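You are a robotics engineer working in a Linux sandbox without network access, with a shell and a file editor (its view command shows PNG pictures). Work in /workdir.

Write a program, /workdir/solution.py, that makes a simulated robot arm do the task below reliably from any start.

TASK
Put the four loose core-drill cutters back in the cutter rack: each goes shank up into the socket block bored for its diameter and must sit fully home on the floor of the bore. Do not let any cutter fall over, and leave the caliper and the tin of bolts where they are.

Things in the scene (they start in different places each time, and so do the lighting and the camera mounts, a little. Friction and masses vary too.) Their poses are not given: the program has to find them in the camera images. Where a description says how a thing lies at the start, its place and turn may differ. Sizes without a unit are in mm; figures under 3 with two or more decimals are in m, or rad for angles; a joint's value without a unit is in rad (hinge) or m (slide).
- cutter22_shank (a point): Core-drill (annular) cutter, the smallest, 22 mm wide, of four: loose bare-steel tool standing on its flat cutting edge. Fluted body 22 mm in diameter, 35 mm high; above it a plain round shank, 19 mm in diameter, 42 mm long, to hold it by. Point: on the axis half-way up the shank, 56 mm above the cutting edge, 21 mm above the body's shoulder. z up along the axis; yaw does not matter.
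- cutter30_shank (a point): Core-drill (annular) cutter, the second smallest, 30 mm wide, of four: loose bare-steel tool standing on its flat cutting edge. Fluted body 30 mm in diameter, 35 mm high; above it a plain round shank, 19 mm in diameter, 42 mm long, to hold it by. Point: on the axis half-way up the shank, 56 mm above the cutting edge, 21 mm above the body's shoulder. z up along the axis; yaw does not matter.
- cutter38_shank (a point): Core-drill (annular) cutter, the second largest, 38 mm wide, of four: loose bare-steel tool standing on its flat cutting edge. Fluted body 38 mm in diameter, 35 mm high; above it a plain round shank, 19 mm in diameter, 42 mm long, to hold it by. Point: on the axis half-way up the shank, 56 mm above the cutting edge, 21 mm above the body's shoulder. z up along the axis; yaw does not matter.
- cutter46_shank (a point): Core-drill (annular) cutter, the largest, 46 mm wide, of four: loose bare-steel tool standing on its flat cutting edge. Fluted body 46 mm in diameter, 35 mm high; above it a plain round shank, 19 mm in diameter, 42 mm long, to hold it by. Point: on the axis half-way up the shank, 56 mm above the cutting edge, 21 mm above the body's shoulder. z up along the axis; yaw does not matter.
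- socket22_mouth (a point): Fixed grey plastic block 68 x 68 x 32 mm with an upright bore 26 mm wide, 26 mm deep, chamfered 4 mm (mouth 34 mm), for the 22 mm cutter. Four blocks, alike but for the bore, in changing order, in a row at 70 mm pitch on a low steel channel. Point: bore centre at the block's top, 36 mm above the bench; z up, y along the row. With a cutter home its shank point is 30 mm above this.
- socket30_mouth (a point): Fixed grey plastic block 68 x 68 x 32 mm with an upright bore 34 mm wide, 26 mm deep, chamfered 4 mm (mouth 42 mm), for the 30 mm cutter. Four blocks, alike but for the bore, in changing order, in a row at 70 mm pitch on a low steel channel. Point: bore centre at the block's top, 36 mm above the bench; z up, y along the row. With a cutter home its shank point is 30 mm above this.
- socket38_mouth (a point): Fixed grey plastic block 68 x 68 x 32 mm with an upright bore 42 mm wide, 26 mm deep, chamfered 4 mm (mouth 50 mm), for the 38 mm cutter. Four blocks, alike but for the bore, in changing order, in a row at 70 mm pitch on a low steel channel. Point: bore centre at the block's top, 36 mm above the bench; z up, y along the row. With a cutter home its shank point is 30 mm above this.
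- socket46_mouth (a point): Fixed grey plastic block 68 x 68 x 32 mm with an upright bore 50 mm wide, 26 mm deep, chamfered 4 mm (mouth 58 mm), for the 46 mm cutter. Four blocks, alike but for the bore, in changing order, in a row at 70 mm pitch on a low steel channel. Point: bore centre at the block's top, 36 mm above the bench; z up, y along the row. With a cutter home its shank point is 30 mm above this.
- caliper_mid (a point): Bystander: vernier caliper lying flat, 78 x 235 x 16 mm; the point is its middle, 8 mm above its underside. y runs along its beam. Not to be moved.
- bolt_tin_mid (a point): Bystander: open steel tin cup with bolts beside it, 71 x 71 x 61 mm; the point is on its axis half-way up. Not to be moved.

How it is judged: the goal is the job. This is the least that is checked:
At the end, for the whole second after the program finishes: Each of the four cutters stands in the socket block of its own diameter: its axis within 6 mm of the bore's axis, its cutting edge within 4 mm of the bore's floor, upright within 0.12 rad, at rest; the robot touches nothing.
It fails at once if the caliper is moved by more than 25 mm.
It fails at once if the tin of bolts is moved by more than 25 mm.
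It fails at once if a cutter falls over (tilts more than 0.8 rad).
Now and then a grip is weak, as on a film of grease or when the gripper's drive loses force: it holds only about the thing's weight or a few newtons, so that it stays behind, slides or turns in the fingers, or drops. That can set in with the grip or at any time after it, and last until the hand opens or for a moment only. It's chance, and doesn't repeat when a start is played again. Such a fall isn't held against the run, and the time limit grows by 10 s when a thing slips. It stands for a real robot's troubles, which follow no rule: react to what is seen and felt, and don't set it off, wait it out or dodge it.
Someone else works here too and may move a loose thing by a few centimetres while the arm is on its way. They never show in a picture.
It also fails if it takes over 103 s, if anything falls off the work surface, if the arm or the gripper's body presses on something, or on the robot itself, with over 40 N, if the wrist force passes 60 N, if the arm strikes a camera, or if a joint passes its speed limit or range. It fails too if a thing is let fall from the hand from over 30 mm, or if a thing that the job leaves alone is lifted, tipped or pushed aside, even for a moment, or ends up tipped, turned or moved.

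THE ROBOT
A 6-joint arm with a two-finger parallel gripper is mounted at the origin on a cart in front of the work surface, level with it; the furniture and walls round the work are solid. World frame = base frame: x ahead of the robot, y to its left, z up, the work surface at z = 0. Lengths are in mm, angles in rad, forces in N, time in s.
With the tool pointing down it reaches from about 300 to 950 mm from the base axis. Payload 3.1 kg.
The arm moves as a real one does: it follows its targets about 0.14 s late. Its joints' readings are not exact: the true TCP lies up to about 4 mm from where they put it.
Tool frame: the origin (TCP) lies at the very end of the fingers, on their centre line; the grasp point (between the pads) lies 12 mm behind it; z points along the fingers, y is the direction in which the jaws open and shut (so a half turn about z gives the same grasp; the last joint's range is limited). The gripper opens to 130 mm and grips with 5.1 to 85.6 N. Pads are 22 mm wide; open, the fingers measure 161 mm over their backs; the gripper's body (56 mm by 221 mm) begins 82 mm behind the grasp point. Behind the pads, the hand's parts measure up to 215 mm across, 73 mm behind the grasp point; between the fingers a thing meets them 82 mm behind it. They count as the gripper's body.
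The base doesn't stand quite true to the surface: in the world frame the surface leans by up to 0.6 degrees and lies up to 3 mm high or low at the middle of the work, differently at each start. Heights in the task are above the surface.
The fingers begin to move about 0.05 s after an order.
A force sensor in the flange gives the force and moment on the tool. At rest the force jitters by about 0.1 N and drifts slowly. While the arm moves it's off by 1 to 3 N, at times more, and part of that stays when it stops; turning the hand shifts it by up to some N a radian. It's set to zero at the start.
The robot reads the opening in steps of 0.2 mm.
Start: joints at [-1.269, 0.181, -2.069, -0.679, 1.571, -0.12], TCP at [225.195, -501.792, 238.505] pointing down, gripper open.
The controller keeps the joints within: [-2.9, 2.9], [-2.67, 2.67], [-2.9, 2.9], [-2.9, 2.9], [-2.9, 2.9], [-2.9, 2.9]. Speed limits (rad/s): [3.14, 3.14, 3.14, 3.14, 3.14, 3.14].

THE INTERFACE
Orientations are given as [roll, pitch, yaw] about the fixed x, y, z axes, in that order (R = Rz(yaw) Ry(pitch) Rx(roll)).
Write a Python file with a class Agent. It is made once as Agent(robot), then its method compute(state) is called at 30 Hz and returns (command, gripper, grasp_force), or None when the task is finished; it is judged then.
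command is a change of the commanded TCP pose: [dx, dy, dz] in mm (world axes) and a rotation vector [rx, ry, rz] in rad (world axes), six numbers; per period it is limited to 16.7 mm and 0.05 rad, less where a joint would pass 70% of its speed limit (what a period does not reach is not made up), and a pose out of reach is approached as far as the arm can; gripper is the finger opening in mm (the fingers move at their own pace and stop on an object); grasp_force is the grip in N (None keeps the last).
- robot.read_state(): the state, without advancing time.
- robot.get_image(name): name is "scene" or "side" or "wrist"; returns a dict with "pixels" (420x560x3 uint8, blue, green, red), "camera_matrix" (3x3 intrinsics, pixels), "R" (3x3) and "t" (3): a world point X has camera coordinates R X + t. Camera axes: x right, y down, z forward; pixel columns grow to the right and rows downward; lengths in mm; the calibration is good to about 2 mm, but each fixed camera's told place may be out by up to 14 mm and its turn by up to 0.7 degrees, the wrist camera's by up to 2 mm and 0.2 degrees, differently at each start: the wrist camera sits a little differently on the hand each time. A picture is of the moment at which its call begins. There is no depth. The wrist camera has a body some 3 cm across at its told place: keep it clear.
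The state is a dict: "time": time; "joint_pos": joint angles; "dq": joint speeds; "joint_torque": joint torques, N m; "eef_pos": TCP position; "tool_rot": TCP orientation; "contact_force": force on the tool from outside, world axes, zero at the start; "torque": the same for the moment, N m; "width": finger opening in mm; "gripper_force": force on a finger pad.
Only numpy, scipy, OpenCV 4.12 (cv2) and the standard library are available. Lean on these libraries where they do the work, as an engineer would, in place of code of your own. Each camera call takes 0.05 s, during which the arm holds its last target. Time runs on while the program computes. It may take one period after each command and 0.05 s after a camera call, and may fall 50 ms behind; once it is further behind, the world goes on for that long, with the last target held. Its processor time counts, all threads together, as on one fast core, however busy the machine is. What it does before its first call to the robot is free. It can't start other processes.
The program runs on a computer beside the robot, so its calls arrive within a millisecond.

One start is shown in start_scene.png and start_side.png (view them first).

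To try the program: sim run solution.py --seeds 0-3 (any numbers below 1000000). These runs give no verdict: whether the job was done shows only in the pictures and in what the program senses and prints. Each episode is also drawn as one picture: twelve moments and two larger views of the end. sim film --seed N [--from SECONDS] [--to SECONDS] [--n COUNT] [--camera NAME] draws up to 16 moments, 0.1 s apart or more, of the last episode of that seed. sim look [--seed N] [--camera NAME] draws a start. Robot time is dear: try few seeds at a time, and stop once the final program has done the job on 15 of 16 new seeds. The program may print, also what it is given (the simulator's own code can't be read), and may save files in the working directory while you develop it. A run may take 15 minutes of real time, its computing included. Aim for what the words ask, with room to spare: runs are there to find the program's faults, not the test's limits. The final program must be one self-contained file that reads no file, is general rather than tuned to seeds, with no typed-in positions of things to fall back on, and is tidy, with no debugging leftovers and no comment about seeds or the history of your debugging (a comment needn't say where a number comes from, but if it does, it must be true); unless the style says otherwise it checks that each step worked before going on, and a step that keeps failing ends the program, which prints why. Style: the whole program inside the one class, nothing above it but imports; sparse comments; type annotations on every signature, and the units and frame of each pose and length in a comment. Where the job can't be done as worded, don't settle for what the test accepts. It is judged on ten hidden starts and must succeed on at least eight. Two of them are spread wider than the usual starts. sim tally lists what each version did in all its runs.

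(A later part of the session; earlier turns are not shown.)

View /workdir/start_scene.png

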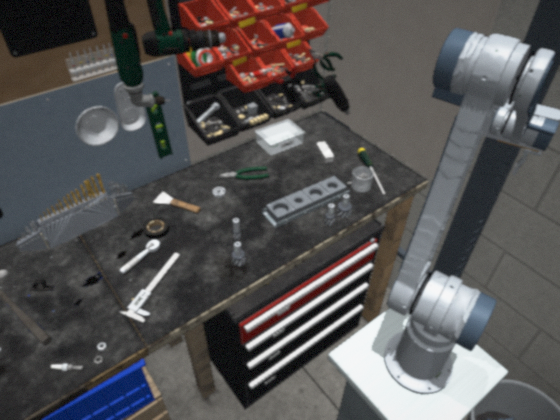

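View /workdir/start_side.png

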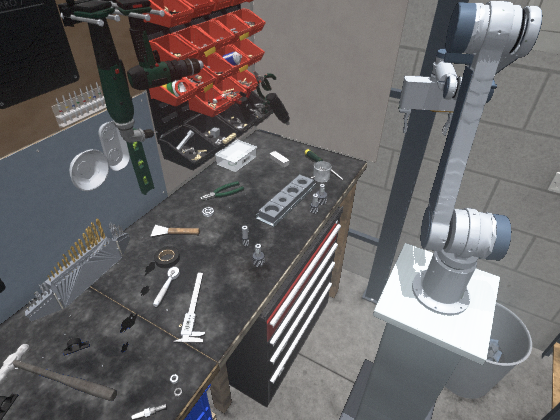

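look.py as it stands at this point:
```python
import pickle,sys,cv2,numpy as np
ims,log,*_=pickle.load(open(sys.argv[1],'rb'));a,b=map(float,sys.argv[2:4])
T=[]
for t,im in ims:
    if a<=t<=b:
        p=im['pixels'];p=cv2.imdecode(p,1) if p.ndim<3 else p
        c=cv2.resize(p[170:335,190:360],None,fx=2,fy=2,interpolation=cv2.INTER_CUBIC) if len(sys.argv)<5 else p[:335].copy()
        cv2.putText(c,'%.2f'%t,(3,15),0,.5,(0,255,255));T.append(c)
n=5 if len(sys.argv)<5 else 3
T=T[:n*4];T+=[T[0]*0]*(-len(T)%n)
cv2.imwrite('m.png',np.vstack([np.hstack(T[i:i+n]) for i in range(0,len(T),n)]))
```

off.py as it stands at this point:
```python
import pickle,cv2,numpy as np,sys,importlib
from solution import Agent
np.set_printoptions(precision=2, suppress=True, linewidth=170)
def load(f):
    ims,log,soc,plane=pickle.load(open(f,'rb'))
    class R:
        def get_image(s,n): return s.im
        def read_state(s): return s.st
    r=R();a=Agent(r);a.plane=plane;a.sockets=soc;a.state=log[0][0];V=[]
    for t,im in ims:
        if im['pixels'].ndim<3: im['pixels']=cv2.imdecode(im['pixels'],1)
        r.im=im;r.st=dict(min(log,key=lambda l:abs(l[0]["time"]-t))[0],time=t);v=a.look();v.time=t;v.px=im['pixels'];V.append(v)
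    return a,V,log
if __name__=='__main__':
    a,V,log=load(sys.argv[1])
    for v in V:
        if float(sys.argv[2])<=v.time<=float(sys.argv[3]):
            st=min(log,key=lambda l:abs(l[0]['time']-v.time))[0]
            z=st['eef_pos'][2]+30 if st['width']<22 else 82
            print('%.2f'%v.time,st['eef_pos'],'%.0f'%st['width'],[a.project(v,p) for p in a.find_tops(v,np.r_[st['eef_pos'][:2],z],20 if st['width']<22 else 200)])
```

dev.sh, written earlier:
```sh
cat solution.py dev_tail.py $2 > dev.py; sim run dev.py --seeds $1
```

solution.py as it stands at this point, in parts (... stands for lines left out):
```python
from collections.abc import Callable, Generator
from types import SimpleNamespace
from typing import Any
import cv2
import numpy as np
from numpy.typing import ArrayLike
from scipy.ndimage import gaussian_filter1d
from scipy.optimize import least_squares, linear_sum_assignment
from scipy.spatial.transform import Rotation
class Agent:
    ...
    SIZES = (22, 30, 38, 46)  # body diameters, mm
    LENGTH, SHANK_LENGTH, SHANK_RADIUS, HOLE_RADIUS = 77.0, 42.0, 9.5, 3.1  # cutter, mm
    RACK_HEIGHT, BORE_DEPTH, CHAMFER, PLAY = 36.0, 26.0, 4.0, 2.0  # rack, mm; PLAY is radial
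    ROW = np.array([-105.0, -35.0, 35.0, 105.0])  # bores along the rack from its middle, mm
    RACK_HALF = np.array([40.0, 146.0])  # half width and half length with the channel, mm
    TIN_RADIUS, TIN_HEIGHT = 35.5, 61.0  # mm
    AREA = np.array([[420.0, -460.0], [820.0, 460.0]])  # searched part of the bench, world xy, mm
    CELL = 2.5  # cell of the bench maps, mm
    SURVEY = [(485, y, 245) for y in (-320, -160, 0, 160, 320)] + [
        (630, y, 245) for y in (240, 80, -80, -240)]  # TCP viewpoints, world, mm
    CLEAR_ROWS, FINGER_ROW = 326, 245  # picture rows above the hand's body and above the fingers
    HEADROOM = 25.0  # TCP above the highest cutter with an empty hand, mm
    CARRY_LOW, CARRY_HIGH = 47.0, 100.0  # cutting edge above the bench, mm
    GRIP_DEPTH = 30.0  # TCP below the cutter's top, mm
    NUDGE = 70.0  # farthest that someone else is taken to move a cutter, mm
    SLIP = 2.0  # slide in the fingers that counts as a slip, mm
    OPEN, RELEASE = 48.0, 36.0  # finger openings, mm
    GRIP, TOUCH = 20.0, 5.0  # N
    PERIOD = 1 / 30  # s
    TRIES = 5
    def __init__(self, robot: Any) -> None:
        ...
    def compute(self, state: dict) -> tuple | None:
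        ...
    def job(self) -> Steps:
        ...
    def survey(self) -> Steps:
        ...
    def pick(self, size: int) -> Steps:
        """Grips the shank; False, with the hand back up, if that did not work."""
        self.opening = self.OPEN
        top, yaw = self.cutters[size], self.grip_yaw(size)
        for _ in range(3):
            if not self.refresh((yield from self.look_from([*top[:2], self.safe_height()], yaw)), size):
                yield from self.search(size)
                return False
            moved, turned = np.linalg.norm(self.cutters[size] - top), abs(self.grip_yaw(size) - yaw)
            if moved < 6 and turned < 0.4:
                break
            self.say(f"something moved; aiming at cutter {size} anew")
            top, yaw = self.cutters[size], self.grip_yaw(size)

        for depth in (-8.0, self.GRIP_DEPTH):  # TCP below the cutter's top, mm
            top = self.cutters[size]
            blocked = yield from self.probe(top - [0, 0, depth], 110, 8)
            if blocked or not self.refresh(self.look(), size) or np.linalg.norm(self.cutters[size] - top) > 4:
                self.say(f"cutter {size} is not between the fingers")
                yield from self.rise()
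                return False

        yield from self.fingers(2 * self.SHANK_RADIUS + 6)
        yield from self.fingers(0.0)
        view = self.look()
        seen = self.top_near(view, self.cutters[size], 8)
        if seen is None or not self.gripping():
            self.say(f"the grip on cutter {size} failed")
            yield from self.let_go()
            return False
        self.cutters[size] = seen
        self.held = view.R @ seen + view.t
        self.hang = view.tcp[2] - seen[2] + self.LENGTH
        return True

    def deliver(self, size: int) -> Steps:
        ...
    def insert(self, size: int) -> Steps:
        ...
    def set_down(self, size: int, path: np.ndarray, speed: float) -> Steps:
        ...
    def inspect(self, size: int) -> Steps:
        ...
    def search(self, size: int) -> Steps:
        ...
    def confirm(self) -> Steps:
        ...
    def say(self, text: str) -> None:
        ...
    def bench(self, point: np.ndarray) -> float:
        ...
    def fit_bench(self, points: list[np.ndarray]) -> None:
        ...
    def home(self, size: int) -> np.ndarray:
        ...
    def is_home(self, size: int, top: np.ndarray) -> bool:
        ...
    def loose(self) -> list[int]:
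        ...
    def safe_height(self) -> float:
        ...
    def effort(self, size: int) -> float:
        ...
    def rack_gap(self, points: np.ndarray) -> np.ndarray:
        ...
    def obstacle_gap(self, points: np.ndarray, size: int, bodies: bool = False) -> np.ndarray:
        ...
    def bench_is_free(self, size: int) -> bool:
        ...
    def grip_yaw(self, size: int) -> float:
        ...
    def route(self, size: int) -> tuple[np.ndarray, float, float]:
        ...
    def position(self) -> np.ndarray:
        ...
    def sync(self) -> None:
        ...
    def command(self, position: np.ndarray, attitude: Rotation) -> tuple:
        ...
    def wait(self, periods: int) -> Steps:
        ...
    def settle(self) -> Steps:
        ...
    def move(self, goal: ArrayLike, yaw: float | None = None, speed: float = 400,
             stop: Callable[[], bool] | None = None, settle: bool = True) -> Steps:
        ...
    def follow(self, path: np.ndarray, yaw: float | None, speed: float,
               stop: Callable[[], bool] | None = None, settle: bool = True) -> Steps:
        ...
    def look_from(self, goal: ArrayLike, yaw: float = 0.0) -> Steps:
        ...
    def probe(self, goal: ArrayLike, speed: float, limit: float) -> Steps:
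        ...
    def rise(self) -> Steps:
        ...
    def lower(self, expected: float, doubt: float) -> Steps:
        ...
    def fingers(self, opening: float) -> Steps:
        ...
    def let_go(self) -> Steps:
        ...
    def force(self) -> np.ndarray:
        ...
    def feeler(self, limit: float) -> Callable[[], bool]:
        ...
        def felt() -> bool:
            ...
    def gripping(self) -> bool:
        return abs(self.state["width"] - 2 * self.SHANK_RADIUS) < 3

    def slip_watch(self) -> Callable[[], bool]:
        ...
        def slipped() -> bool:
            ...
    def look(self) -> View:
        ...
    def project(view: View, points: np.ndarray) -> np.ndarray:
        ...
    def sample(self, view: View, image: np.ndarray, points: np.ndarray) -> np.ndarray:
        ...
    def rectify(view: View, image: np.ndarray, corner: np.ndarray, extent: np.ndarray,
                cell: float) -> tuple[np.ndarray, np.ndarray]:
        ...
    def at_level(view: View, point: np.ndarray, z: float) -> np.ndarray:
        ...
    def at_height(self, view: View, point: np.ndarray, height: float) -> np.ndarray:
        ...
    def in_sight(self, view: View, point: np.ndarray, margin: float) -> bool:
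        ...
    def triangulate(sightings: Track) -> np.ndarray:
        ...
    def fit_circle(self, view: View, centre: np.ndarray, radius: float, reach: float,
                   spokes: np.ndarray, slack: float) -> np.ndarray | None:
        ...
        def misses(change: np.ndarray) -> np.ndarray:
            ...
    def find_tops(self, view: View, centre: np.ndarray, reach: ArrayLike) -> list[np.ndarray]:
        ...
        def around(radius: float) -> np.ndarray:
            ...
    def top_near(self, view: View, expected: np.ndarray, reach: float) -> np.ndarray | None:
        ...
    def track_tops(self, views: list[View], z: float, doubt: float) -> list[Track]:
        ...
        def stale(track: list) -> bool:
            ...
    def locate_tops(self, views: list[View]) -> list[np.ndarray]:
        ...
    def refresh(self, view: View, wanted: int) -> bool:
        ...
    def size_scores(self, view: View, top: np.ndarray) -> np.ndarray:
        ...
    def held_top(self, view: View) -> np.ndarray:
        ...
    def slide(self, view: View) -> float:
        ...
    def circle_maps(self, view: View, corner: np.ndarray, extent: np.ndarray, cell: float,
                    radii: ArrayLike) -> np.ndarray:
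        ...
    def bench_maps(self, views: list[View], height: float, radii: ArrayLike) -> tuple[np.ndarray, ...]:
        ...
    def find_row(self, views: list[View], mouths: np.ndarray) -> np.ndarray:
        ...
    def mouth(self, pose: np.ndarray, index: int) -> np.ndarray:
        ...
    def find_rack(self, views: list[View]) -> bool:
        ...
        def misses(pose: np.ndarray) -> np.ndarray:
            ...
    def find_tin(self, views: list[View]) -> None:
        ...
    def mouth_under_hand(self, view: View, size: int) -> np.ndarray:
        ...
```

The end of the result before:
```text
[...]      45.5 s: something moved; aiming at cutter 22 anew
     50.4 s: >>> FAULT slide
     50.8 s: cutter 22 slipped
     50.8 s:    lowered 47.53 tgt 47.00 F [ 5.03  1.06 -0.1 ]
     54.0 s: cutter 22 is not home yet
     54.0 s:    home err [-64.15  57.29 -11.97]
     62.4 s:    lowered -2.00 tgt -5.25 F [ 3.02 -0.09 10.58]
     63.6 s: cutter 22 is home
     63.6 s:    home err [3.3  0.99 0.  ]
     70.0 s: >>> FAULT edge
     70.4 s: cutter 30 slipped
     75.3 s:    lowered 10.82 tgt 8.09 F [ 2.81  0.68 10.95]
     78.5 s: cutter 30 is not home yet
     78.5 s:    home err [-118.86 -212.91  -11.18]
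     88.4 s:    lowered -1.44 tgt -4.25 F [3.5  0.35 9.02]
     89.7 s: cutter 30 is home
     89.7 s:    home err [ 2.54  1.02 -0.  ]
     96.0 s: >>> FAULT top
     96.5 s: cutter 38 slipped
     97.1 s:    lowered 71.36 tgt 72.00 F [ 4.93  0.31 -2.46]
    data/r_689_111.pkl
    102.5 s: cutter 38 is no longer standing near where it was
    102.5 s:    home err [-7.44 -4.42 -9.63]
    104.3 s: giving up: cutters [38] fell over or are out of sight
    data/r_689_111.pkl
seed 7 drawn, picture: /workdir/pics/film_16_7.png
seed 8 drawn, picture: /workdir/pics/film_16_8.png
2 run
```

```bash
cd /workdir; python3 look.py data/r_675_85.pkl 65.5 69.5 full; cp m.png m1.png; python3 look.py data/r_689_111.pkl 95.8 99.5 full;  python3 -c "
import cv2,numpy as np;cv2.imwrite('m.png',np.vstack([cv2.imread('m1.png'),cv2.imread('m.png')]))"; python3 - <<'E'
from off import *
a,V,log=load('data/r_689_111.pkl')
for st,tg,o in log:
    if 29.3<st['time']<31.3: print('%.2f'%st['time'],tg,st['eef_pos'],st['contact_force'],o,'%.1f %.1f'%(st['width'],st['gripper_force']))
E
python3 off.py data/r_689_111.pkl 29 32
```

View /workdir/m.png

```text
29.33 [543.93  34.39  46.93] [544.69  34.79  46.98] [ 4.69  0.33 -0.17] 0.0 25.0 0.0
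29.37 [543.93  34.39  46.93] [544.68  34.79  46.97] [ 4.72  0.32 -0.16] 0.0 23.9 0.0
29.40 [543.93  34.39  46.93] [544.68  34.77  46.96] [ 4.77  0.77 -0.26] 0.0 18.6 10.6
29.43 [543.93  34.39  46.93] [544.68  34.76  46.96] [4.78 0.55 0.01] 0.0 18.4 20.0
29.47 [543.93  34.39  46.93] [544.68  34.77  46.96] [ 4.68  0.58 -0.05] 0.0 18.4 20.0
29.50 [543.93  34.39  46.93] [544.68  34.76  46.96] [4.53 0.36 0.15] 0.0 18.4 20.0
29.58 [543.93  34.39  48.37] [544.69  34.77  46.96] [4.65 0.47 0.14] 0.0 18.4 20.0
29.62 [543.93  34.39  51.24] [544.69  34.77  46.97] [4.52 0.56 0.31] 0.0 18.4 20.0
29.65 [543.93  34.39  54.11] [544.66  34.76  46.99] [ 5.67  0.37 -1.79] 0.0 18.4 20.0
29.73 [543.93  34.39  56.98] [543.46  34.8   48.86] [ 4.83  1.13 -2.84] 0.0 18.4 20.0
29.77 [543.93  34.39  59.86] [543.13  34.91  50.05] [ 5.42  1.01 -3.9 ] 0.0 18.4 20.0
29.80 [543.93  34.39  62.73] [542.54  34.93  51.33] [ 5.05 -0.06 -4.04] 0.0 18.4 20.0
29.83 [543.93  34.39  65.6 ] [542.19  34.91  53.14] [ 4.56 -0.09 -4.1 ] 0.0 18.4 20.0
29.87 [543.93  34.39  68.48] [542.28  34.89  55.57] [ 4.2  -0.29 -3.52] 0.0 18.4 20.0
29.95 [543.93  34.39  68.48] [543.39  34.86  62.69] [ 4.26  0.57 -2.18] 0.0 18.4 20.0
29.98 [543.93  34.39  68.48] [543.9   34.89  64.84] [ 4.78 -0.27 -2.22] 0.0 18.3 20.0
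30.02 [543.93  34.39  68.48] [544.15  34.98  66.23] [ 5.08 -0.17 -2.  ] 0.0 18.3 20.0
30.05 [543.93  34.39  68.48] [544.23  35.07  67.06] [ 4.74 -0.1  -2.19] 0.0 18.1 20.0
30.08 [543.93  34.39  68.48] [544.21  35.15  67.52] [ 4.51  0.12 -2.29] 0.0 18.1 20.0
30.12 [543.93  34.39  68.48] [544.2   35.17  67.78] [ 4.71  0.36 -2.34] 0.0 18.1 20.0
30.15 [543.93  34.39  68.48] [544.19  35.17  67.92] [ 4.98  0.46 -2.69] 0.0 18.1 20.0
30.18 [543.93  34.39  68.48] [544.19  35.17  68.  ] [ 4.79  0.41 -2.59] 0.0 18.1 20.0
30.22 [543.93  34.39  68.48] [544.2   35.17  68.04] [ 4.63  0.24 -2.64] 0.0 18.1 20.0
30.35 [543.93  34.39  68.48] [544.34  35.17  68.19] [ 4.9   0.42 -2.59] 0.0 18.1 20.0
30.38 [543.93  34.39  68.48] [544.38  35.16  68.23] [ 4.88  0.45 -2.63] 0.0 18.1 20.0
30.42 [543.93  34.39  68.48] [544.42  35.16  68.27] [ 4.76  0.29 -2.76] 0.0 18.1 20.0
30.45 [543.93  34.39  68.48] [544.45  35.15  68.28] [ 4.86  0.51 -2.75] 0.0 18.1 20.0
30.48 [543.93  34.39  68.48] [544.48  35.16  68.31] [ 4.98  0.36 -2.77] 0.0 18.1 20.0
30.52 [543.93  34.39  68.48] [544.5   35.16  68.33] [ 4.94  0.49 -3.02] 0.0 18.1 20.0
30.55 [543.93  34.39  68.48] [544.51  35.16  68.35] [ 4.95  0.48 -2.62] 0.0 18.1 20.0
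30.58 [543.93  34.39  68.48] [544.53  35.15  68.37] [ 4.97  0.48 -2.77] 0.0 18.1 20.0
30.62 [543.93  34.39  68.48] [544.55  35.15  68.39] [ 4.97  0.48 -2.64] 0.0 18.1 20.0
30.65 [543.93  34.39  68.48] [544.56  35.15  68.4 ] [ 5.07  0.48 -2.93] 0.0 18.1 20.0
30.68 [543.93  34.39  68.48] [544.57  35.15  68.41] [ 4.91  0.48 -2.81] 0.0 18.1 20.0
30.72 [543.93  34.39  68.23] [544.57  35.15  68.41] [ 4.97  0.34 -2.73] 0.0 18.1 20.0
30.75 [543.93  34.39  67.74] [544.59  35.15  68.43] [ 5.14  0.43 -2.82] 0.0 18.1 20.0
30.78 [543.93  34.39  67.25] [544.58  35.15  68.43] [ 5.08  0.59 -2.81] 0.0 18.1 20.0
30.82 [543.93  34.39  66.76] [544.58  35.16  68.42] [ 5.01  0.48 -2.82] 0.0 18.1 20.0
30.85 [543.93  34.39  66.27] [544.58  35.16  68.42] [ 5.2   0.42 -2.78] 0.0 18.1 20.0
30.88 [543.93  34.39  65.77] [544.63  35.16  68.41] [ 4.3   0.46 -1.31] 0.0 18.1 20.0
30.92 [543.93  34.39  65.28] [544.91  35.16  68.39] [4.18 0.39 0.28] 0.0 18.1 20.0
30.95 [543.93  34.39  64.79] [545.32  35.14  68.36] [3.86 0.7  2.48] 0.0 18.1 20.0
30.98 [543.93  34.39  64.79] [545.76  35.13  68.27] [4.18 0.46 2.71] 0.0 18.1 20.0
31.02 [543.93  34.39  64.79] [545.99  35.16  67.92] [4.14 0.22 2.39] 0.0 18.1 20.0
31.05 [543.93  34.39  64.79] [546.11  35.18  67.55] [4.78 0.63 2.5 ] 0.0 18.1 20.0
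31.08 [543.93  34.39  64.79] [546.17  35.19  67.21] [4.79 0.38 2.7 ] 0.0 18.1 20.0
31.12 [543.93  34.39  64.79] [546.2   35.19  66.92] [4.83 0.61 2.94] 0.0 18.1 20.0
31.15 [543.93  34.39  64.79] [546.2   35.19  66.69] [5.01 0.53 2.68] 0.0 18.3 20.0
31.18 [543.93  34.39  64.79] [546.18  35.19  66.49] [5.15 0.44 2.82] 0.0 18.3 20.0
31.22 [543.93  34.39  64.79] [546.17  35.19  66.32] [4.88 0.62 2.85] 0.0 18.3 20.0
31.25 [543.93  34.39  64.79] [546.14  35.18  66.18] [4.92 0.26 2.94] 36.0 18.3 20.0
31.28 [543.93  34.39  64.79] [546.04  35.2   65.98] [5.26 0.4  0.71] 36.0 19.4 0.0
29.50 [544.68  34.76  46.96] 18 [array([267.56, 295.27])]
29.65 [544.66  34.76  46.99] 18 [array([267.56, 295.28])]
29.87 [542.28  34.89  55.57] 18 [array([268.05, 286.15])]
30.22 [544.2   35.17  68.04] 18 [array([268.43, 274.97])]
30.27 [544.2   35.17  68.04] 18 [array([268.42, 274.94])]
```

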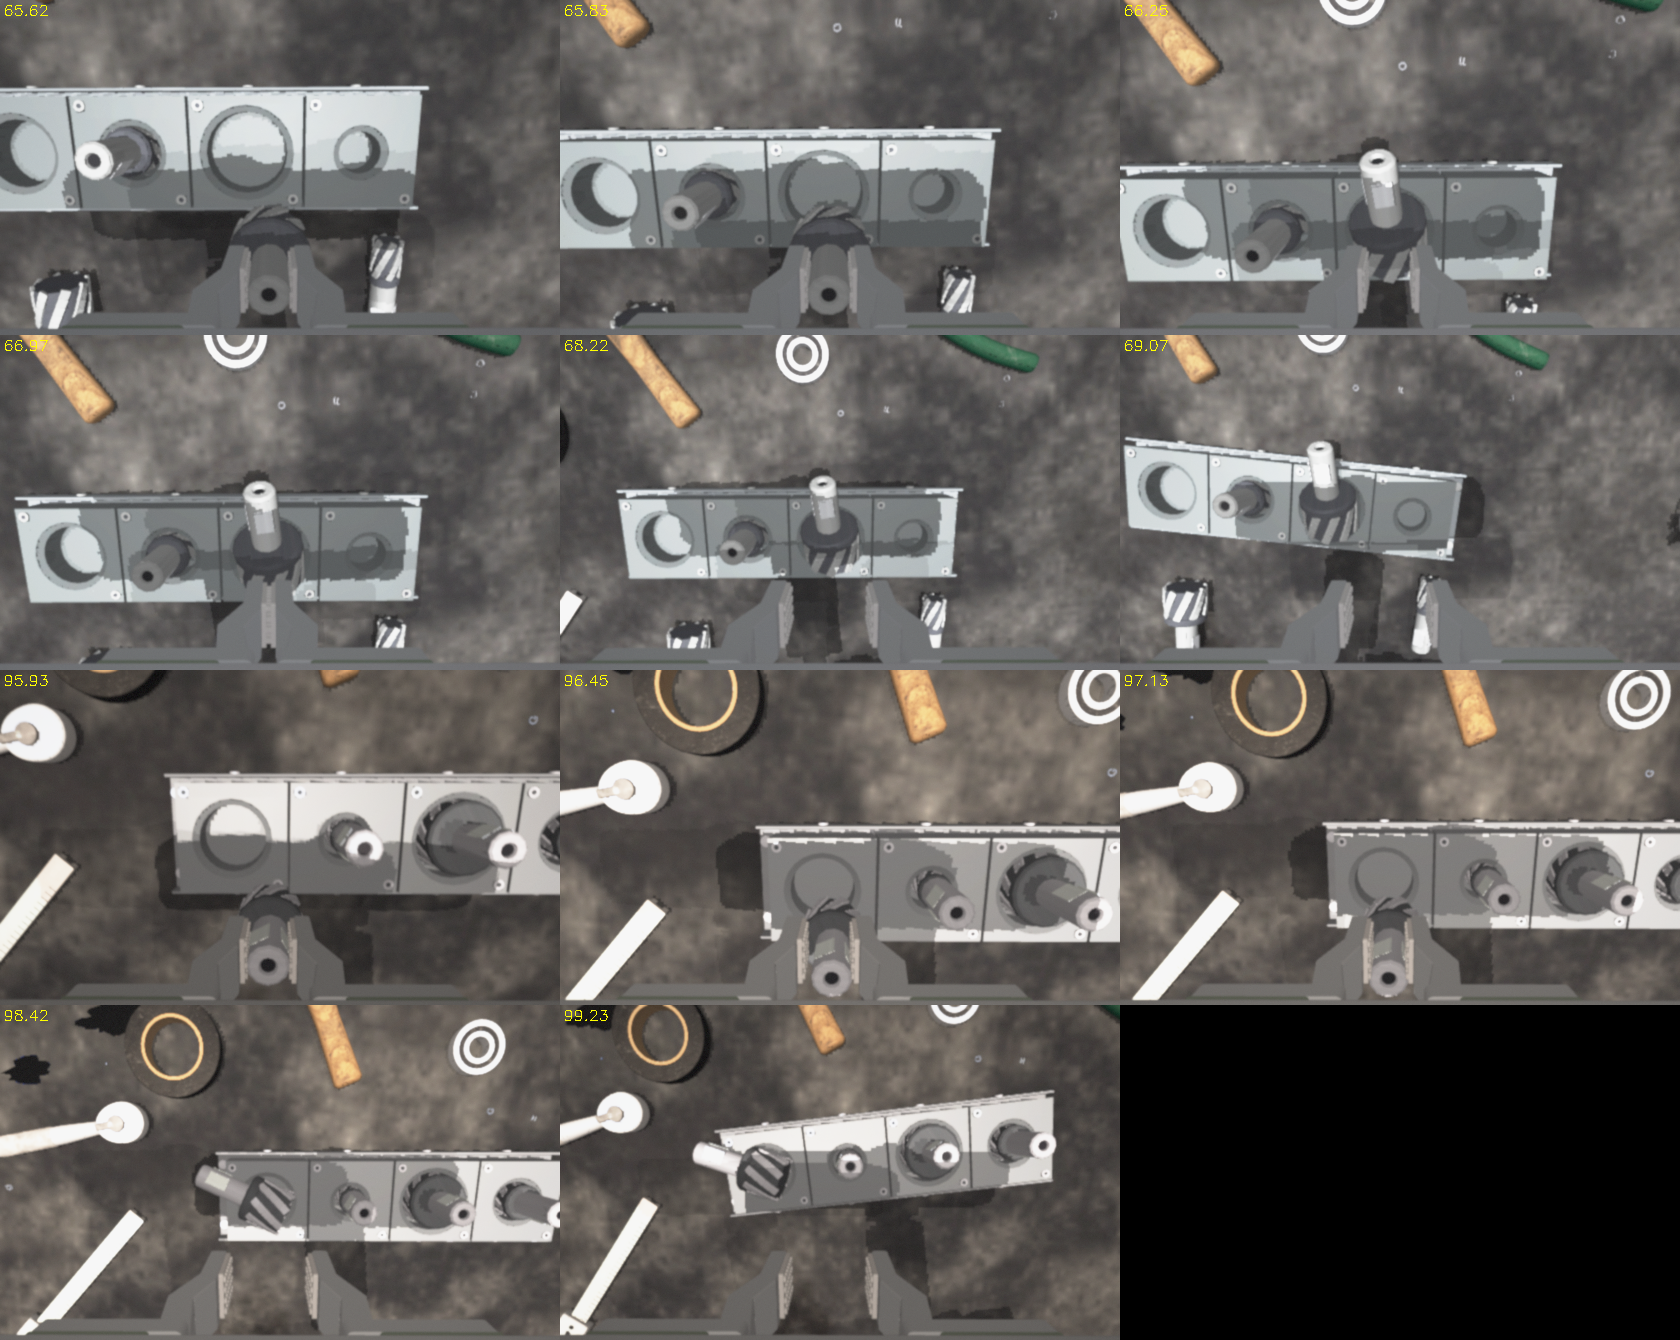

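```bash
cd /workdir; python3 - <<'E'
from off import *
a,V,log=load('data/r_689_111.pkl')
print([round(st['width'],1) for st,tg,o in log if 96.3<st['time']<97.2])
s=open('solution.py').read()
def rep(a,b,n=1):
    global s
    assert s.count(a)==n,(a,s.count(a))
    s=s.replace(a,b)
rep("""        return abs(self.state["width"] - 2 * self.SHANK_RADIUS) < 3
""","""        \"\"\"Whether the closed fingers have anything between them, if only by the pads' edges.\"\"\"
        return self.state["width"] > 5
""")
rep("""        if seen is None or not self.gripping():
            self.say(f"the grip""","""        if seen is None or abs(self.state["width"] - 2 * self.SHANK_RADIUS) > 3:
            self.say(f"the grip""")
open('solution.py','w').write(s)
E
awk 'length>118' solution.py; sim run solution.py --seeds 100-103
```

```text
[20.5, 20.5, 20.5, 20.5, 20.5, 15.7, 15.7, 15.7, 15.7, 15.7, 15.7, 15.7, 15.7, 15.7, 15.7, 15.7, 15.7, 15.7, 15.7, 15.7, 15.7, 15.7, 15.7, 15.7]
seed 100: ran (62.58 s, 2.1 s of it while the program computed)
  peaks (forces smoothed over 0.04 s; joint_speed as a share of its limit): {'wrist_N': 10.98, 'joint_speed': 0.29}
  printed:
     23.4 s: cutter 38 is home
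     34.0 s: cutter 46 is home
     45.7 s: cutter 30 is home
     59.4 s: cutter 22 is home
     61.2 s: all four cutters are home
seed 101: ran (62.99 s, 2.52 s of it while the program computed)
  peaks (forces smoothed over 0.04 s; joint_speed as a share of its limit): {'wrist_N': 10.42, 'joint_speed': 0.38}
  printed:
     24.6 s: cutter 22 is home
     35.1 s: cutter 38 is home
     46.5 s: cutter 46 is home
     59.8 s: cutter 30 is home
     61.6 s: all four cutters are home
seed 102: ran (64.78 s, 2.33 s of it while the program computed)
  peaks (forces smoothed over 0.04 s; joint_speed as a share of its limit): {'wrist_N': 10.34, 'joint_speed': 0.28}; upsets: ['cutter22 was moved 26 mm at 33.2 s']
  printed:
     22.8 s: cutter 46 is home
     32.5 s: cutter 38 is home
     44.2 s: cutter 30 is home
     45.9 s: something moved; aiming at cutter 22 anew
     61.6 s: cutter 22 is home
     63.4 s: all four cutters are home
seed 103: ran (74.13 s, 2.11 s of it while the program computed)
  peaks (forces smoothed over 0.04 s; joint_speed as a share of its limit): {'wrist_N': 9.56, 'joint_speed': 0.27}; upsets: ['cutter22 was moved 18 mm at 8.3 s']
  printed:
     23.7 s: cutter 22 is home
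     35.1 s: cutter 38 is home
     42.9 s: cutter 30 slipped
     48.6 s: cutter 30 is not home yet
     58.4 s: cutter 30 is home
     70.9 s: cutter 46 is home
     72.8 s: all four cutters are home
seed 100 drawn, picture: /workdir/pics/film_20_100.png
seed 101 drawn, picture: /workdir/pics/film_20_101.png
seed 102 drawn, picture: /workdir/pics/film_20_102.png
seed 103 drawn, picture: /workdir/pics/film_20_103.png
4 run
```

```bash
cd /workdir; sim run solution.py --seeds 104-109 | grep -v 'drawn'; cat > ends.py <<'E'
import cv2,numpy as np,sys,glob
T=[]
for s in sys.argv[1:]:
    im=cv2.imread(sorted(glob.glob(f'pics/film_*_{s}.png'))[-1]);T.append(im[675:1030,:600])
T+=[T[0]*0]*(-len(T)%3)
cv2.imwrite('m.png',np.vstack([np.hstack(T[i:i+3]) for i in range(0,len(T),3)]))
E
python3 ends.py 100 101 102 103 104 105 106 107 108 109
```

View /workdir/m.png

```text
seed 104: ran (60.88 s, 2.24 s of it while the program computed)
  peaks (forces smoothed over 0.04 s; joint_speed as a share of its limit): {'wrist_N': 10.45, 'joint_speed': 0.27}
  printed:
     23.4 s: cutter 38 is home
     35.1 s: cutter 22 is home
     45.9 s: cutter 30 is home
     57.7 s: cutter 46 is home
     59.5 s: all four cutters are home
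seed 105: ran (72.46 s, 3.12 s of it while the program computed)
  peaks (forces smoothed over 0.04 s; joint_speed as a share of its limit): {'wrist_N': 10.99, 'joint_speed': 0.28}; upsets: ['cutter22 was moved 29 mm at 30.5 s']
  printed:
     24.0 s: cutter 38 is home
     35.9 s: cutter 30 is home
     36.9 s: something moved; aiming at cutter 22 anew
     40.3 s: cutter 22 slipped
     44.7 s: cutter 22 is not home yet
     57.9 s: cutter 22 is home
     69.2 s: cutter 46 is home
     71.1 s: all four cutters are home
seed 106: ran (60.17 s, 1.58 s of it while the program computed)
  peaks (forces smoothed over 0.04 s; joint_speed as a share of its limit): {'wrist_N': 14.67, 'joint_speed': 0.34}
  printed:
     22.9 s: cutter 38 is home
     33.9 s: cutter 22 is home
     44.2 s: cutter 46 is home
     57.0 s: cutter 30 is home
     58.8 s: all four cutters are home
seed 107: ran (61.82 s, 2.67 s of it while the program computed)
  peaks (forces smoothed over 0.04 s; joint_speed as a share of its limit): {'wrist_N': 9.34, 'joint_speed': 0.34}
  printed:
     23.8 s: cutter 46 is home
     33.4 s: cutter 38 is home
     44.3 s: cutter 30 is home
     58.6 s: cutter 22 is home
     60.5 s: all four cutters are home
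seed 108: ran (59.24 s, 1.59 s of it while the program computed)
  peaks (forces smoothed over 0.04 s; joint_speed as a share of its limit): {'wrist_N': 12.03, 'joint_speed': 0.33}; upsets: ['cutter22 was moved 27 mm at 4.2 s']
  printed:
     22.3 s: cutter 38 is home
     32.3 s: cutter 46 is home
     43.3 s: cutter 30 is home
     55.9 s: cutter 22 is home
     57.9 s: all four cutters are home
seed 109: ran (56.58 s, 1.04 s of it while the program computed)
  peaks (forces smoothed over 0.04 s; joint_speed as a share of its limit): {'wrist_N': 11.09, 'joint_speed': 0.51}
  printed:
     22.8 s: cutter 38 is home
     32.7 s: cutter 22 is home
     42.5 s: cutter 30 is home
     52.7 s: cutter 46 is home
     55.2 s: all four cutters are home
6 run
```

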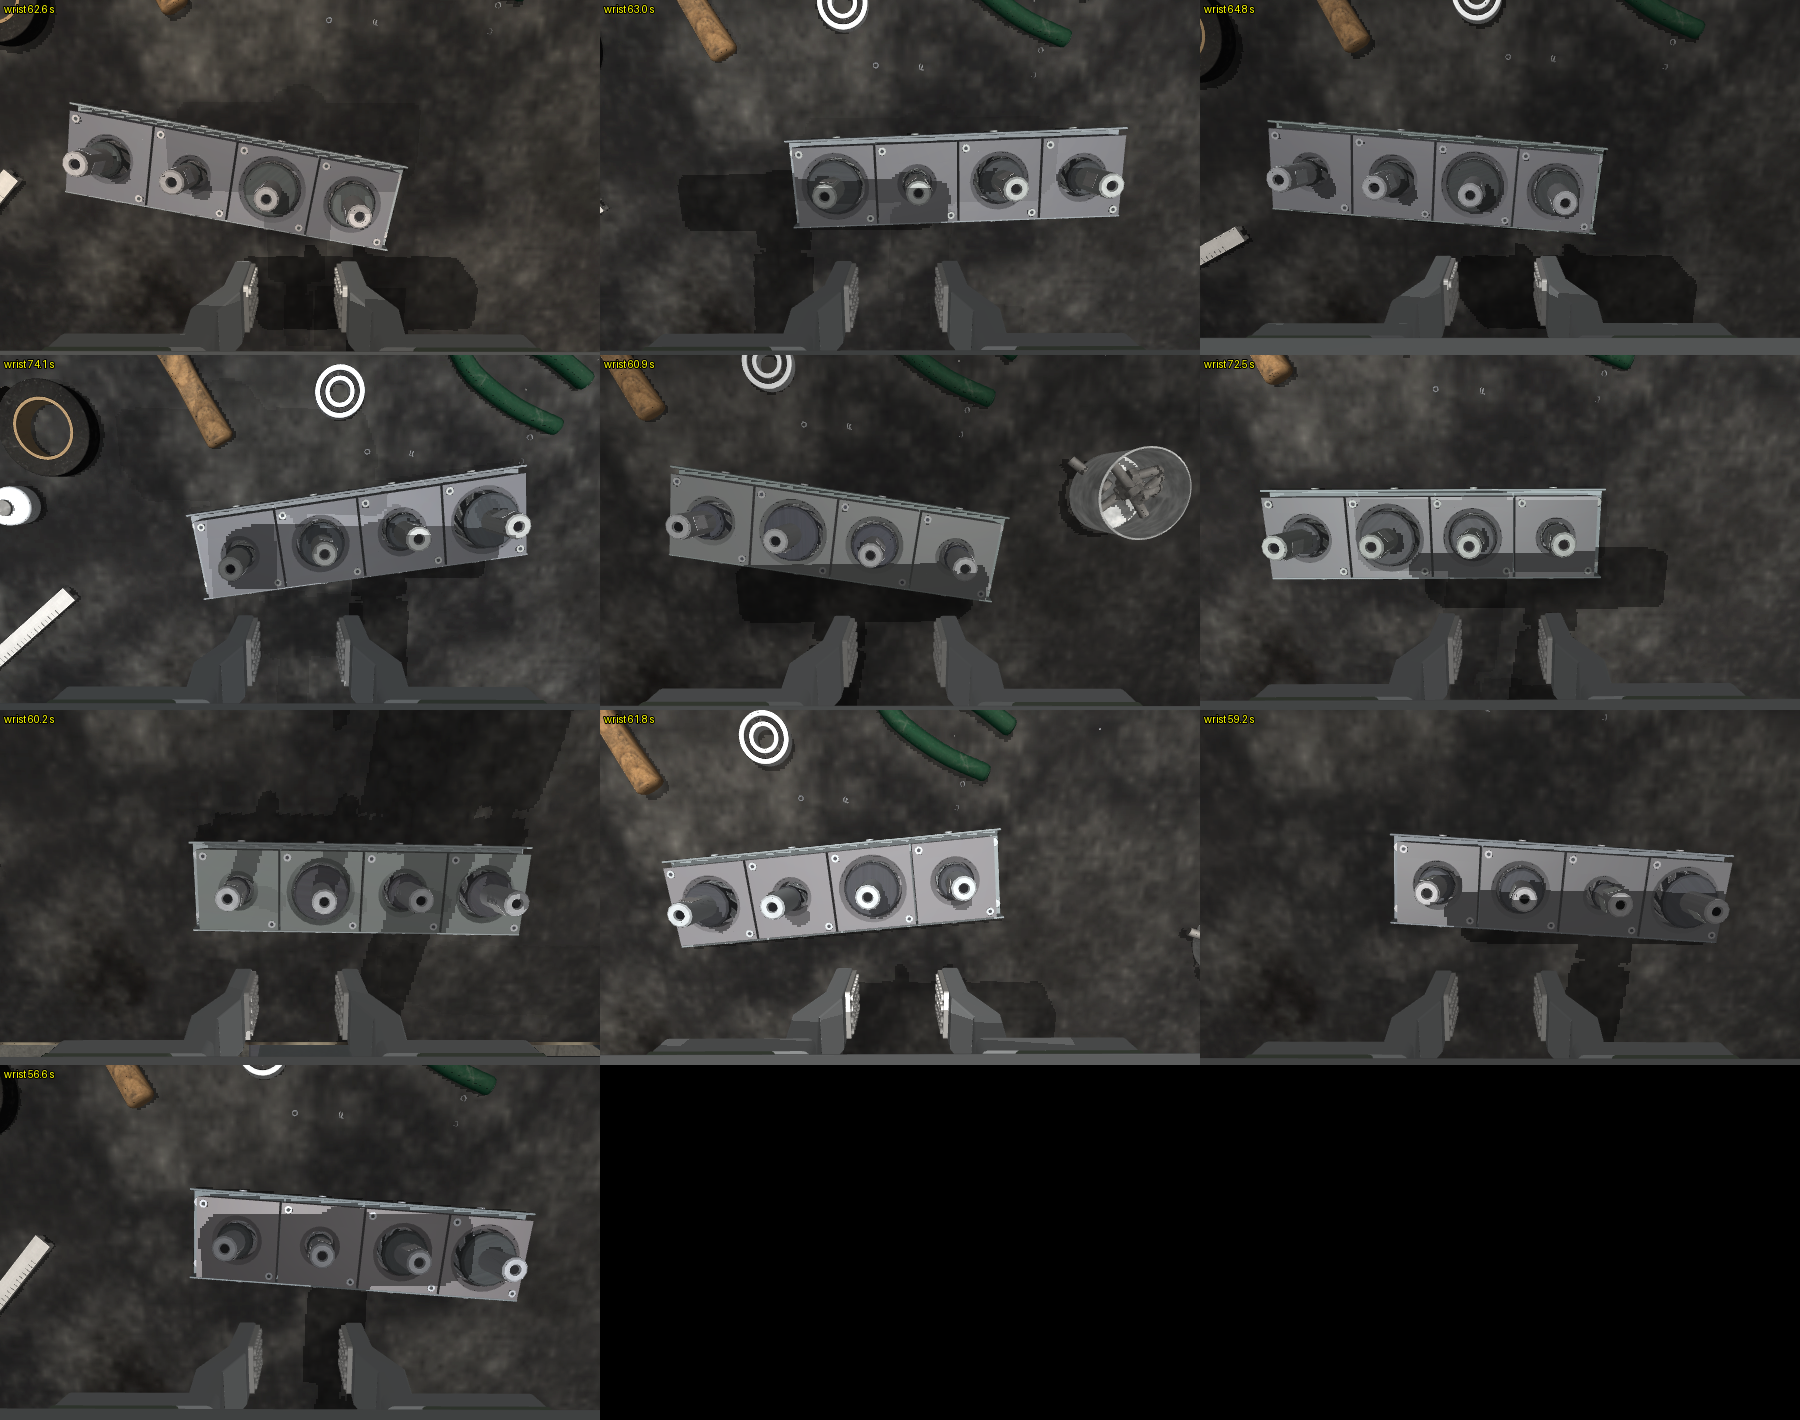

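```bash
cd /workdir; sim run solution.py --seeds 110-115 | grep -v 'drawn'; python3 ends.py 110 111 112 113 114 115; sim tally | tail -15
```

View /workdir/m.png

```text
seed 110: ran (61.62 s, 1.73 s of it while the program computed)
  peaks (forces smoothed over 0.04 s; joint_speed as a share of its limit): {'wrist_N': 9.09, 'joint_speed': 0.35}
  printed:
     22.1 s: cutter 46 is home
     33.5 s: cutter 22 is home
     46.1 s: cutter 30 is home
     58.4 s: cutter 38 is home
     60.3 s: all four cutters are home
seed 111: ran (76.11 s, 1.74 s of it while the program computed)
  peaks (forces smoothed over 0.04 s; joint_speed as a share of its limit): {'wrist_N': 12.1, 'joint_speed': 0.34}
  printed:
     16.9 s: cutter 30 slipped
     21.8 s: cutter 30 is not home yet
     31.4 s: cutter 30 is home
     35.7 s: cutter 38 slipped
     40.4 s: cutter 38 is not home yet
     50.2 s: cutter 38 is home
     60.6 s: cutter 46 is home
     72.9 s: cutter 22 is home
     74.8 s: all four cutters are home
seed 112: ran (60.29 s, 1.99 s of it while the program computed)
  peaks (forces smoothed over 0.04 s; joint_speed as a share of its limit): {'wrist_N': 10.49, 'joint_speed': 0.29}
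  printed:
     22.9 s: cutter 46 is home
     32.9 s: cutter 38 is home
     44.3 s: cutter 22 is home
     57.1 s: cutter 30 is home
     58.9 s: all four cutters are home
seed 113: ran (69.54 s, 1.04 s of it while the program computed)
  peaks (forces smoothed over 0.04 s; joint_speed as a share of its limit): {'wrist_N': 13.52, 'joint_speed': 0.43}
  printed:
     16.0 s: cutter 30 slipped
     22.0 s: cutter 30 is not home yet
     31.5 s: cutter 30 is home
     42.1 s: cutter 38 is home
     53.1 s: cutter 46 is home
     66.4 s: cutter 22 is home
     68.2 s: all four cutters are home
seed 114: ran (77.22 s, 1.93 s of it while the program computed)
  peaks (forces smoothed over 0.04 s; joint_speed as a share of its limit): {'wrist_N': 9.95, 'joint_speed': 0.36}
  printed:
     18.2 s: cutter 30 slipped
     23.3 s: cutter 30 is not home yet
     32.6 s: cutter 30 is home
     43.2 s: cutter 22 is home
     47.1 s: cutter 46 slipped
     51.9 s: cutter 46 is not home yet
     62.2 s: cutter 46 is home
     73.5 s: cutter 38 is home
     75.9 s: all four cutters are home
seed 115: ran (62.82 s, 1.43 s of it while the program computed)
  peaks (forces smoothed over 0.04 s; joint_speed as a share of its limit): {'wrist_N': 10.44, 'joint_speed': 0.28}
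  printed:
     23.0 s: cutter 22 is home
     33.1 s: cutter 38 is home
     46.4 s: cutter 30 is home
     59.4 s: cutter 46 is home
     61.5 s: all four cutters are home
6 run
version 1, probe.py: 1 runs, on seeds 0; peak wrist force 0 N, highest fall 0 mm, largest shift of a thing to be left alone 0 mm
version 2, probe.py: 4 runs, on seeds 0-3; peak wrist force 4 N, highest fall 0 mm, largest shift of a thing to be left alone 0 mm
version 3, dev.py: 2 runs, on seeds 0-1; peak wrist force 10 N, highest fall 19 mm, largest shift of a thing to be left alone 0 mm
version 4, dev.py: 4 runs, on seeds 1-4; peak wrist force 13 N, highest fall 0 mm, largest shift of a thing to be left alone 0 mm
version 5, dev.py: 2 runs, on seeds 5-6; peak wrist force 15 N, highest fall 35 mm, largest shift of a thing to be left alone 0 mm
version 6, dev.py: 1 runs, on seeds 5; peak wrist force 20 N, highest fall 23 mm, largest shift of a thing to be left alone 0 mm
version 7, dev.py: 2 runs, on seeds 7-8; peak wrist force 11 N, highest fall 12 mm, largest shift of a thing to be left alone 0 mm
version 8, solution.py as it stands: 16 runs, on seeds 100-115; peak wrist force 15 N, highest fall 0 mm, largest shift of a thing to be left alone 0 mm
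```

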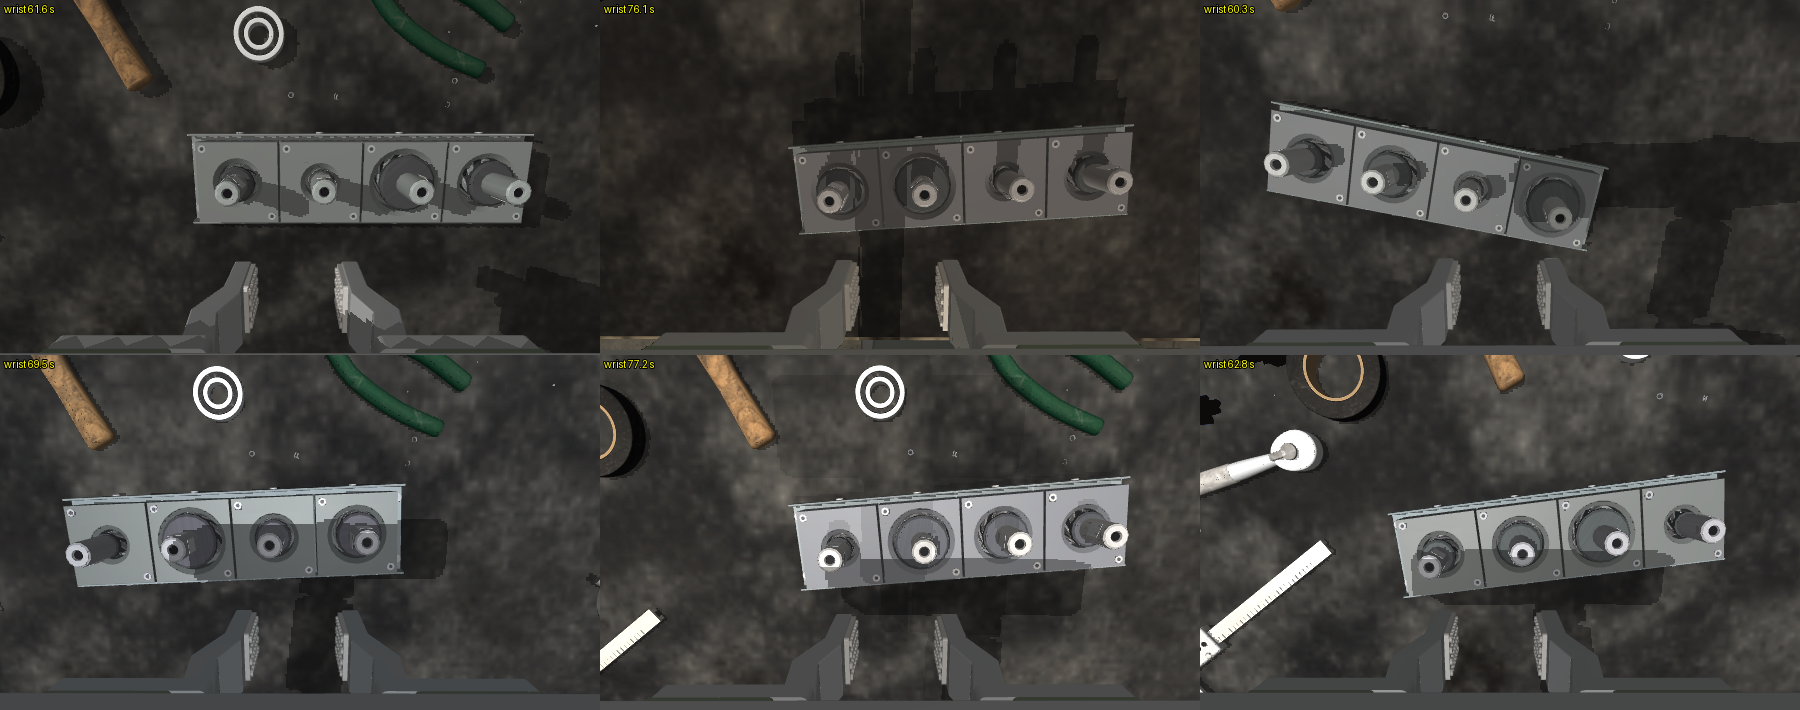

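```bash
cd /workdir; rm -rf data __pycache__ probe.py rect.py show.py proto*.py look.py off.py stress.py st2.py ends.py fault.py dev.py dev_tail.py dev.sh m.png m[123].png p_*.png; ls; sim tally | tail -1
```

```text
pics
solution.py
start_scene.png
start_side.png
version 8, solution.py as it stands: 16 runs, on seeds 100-115; peak wrist force 15 N, highest fall 0 mm, largest shift of a thing to be left alone 0 mm
```

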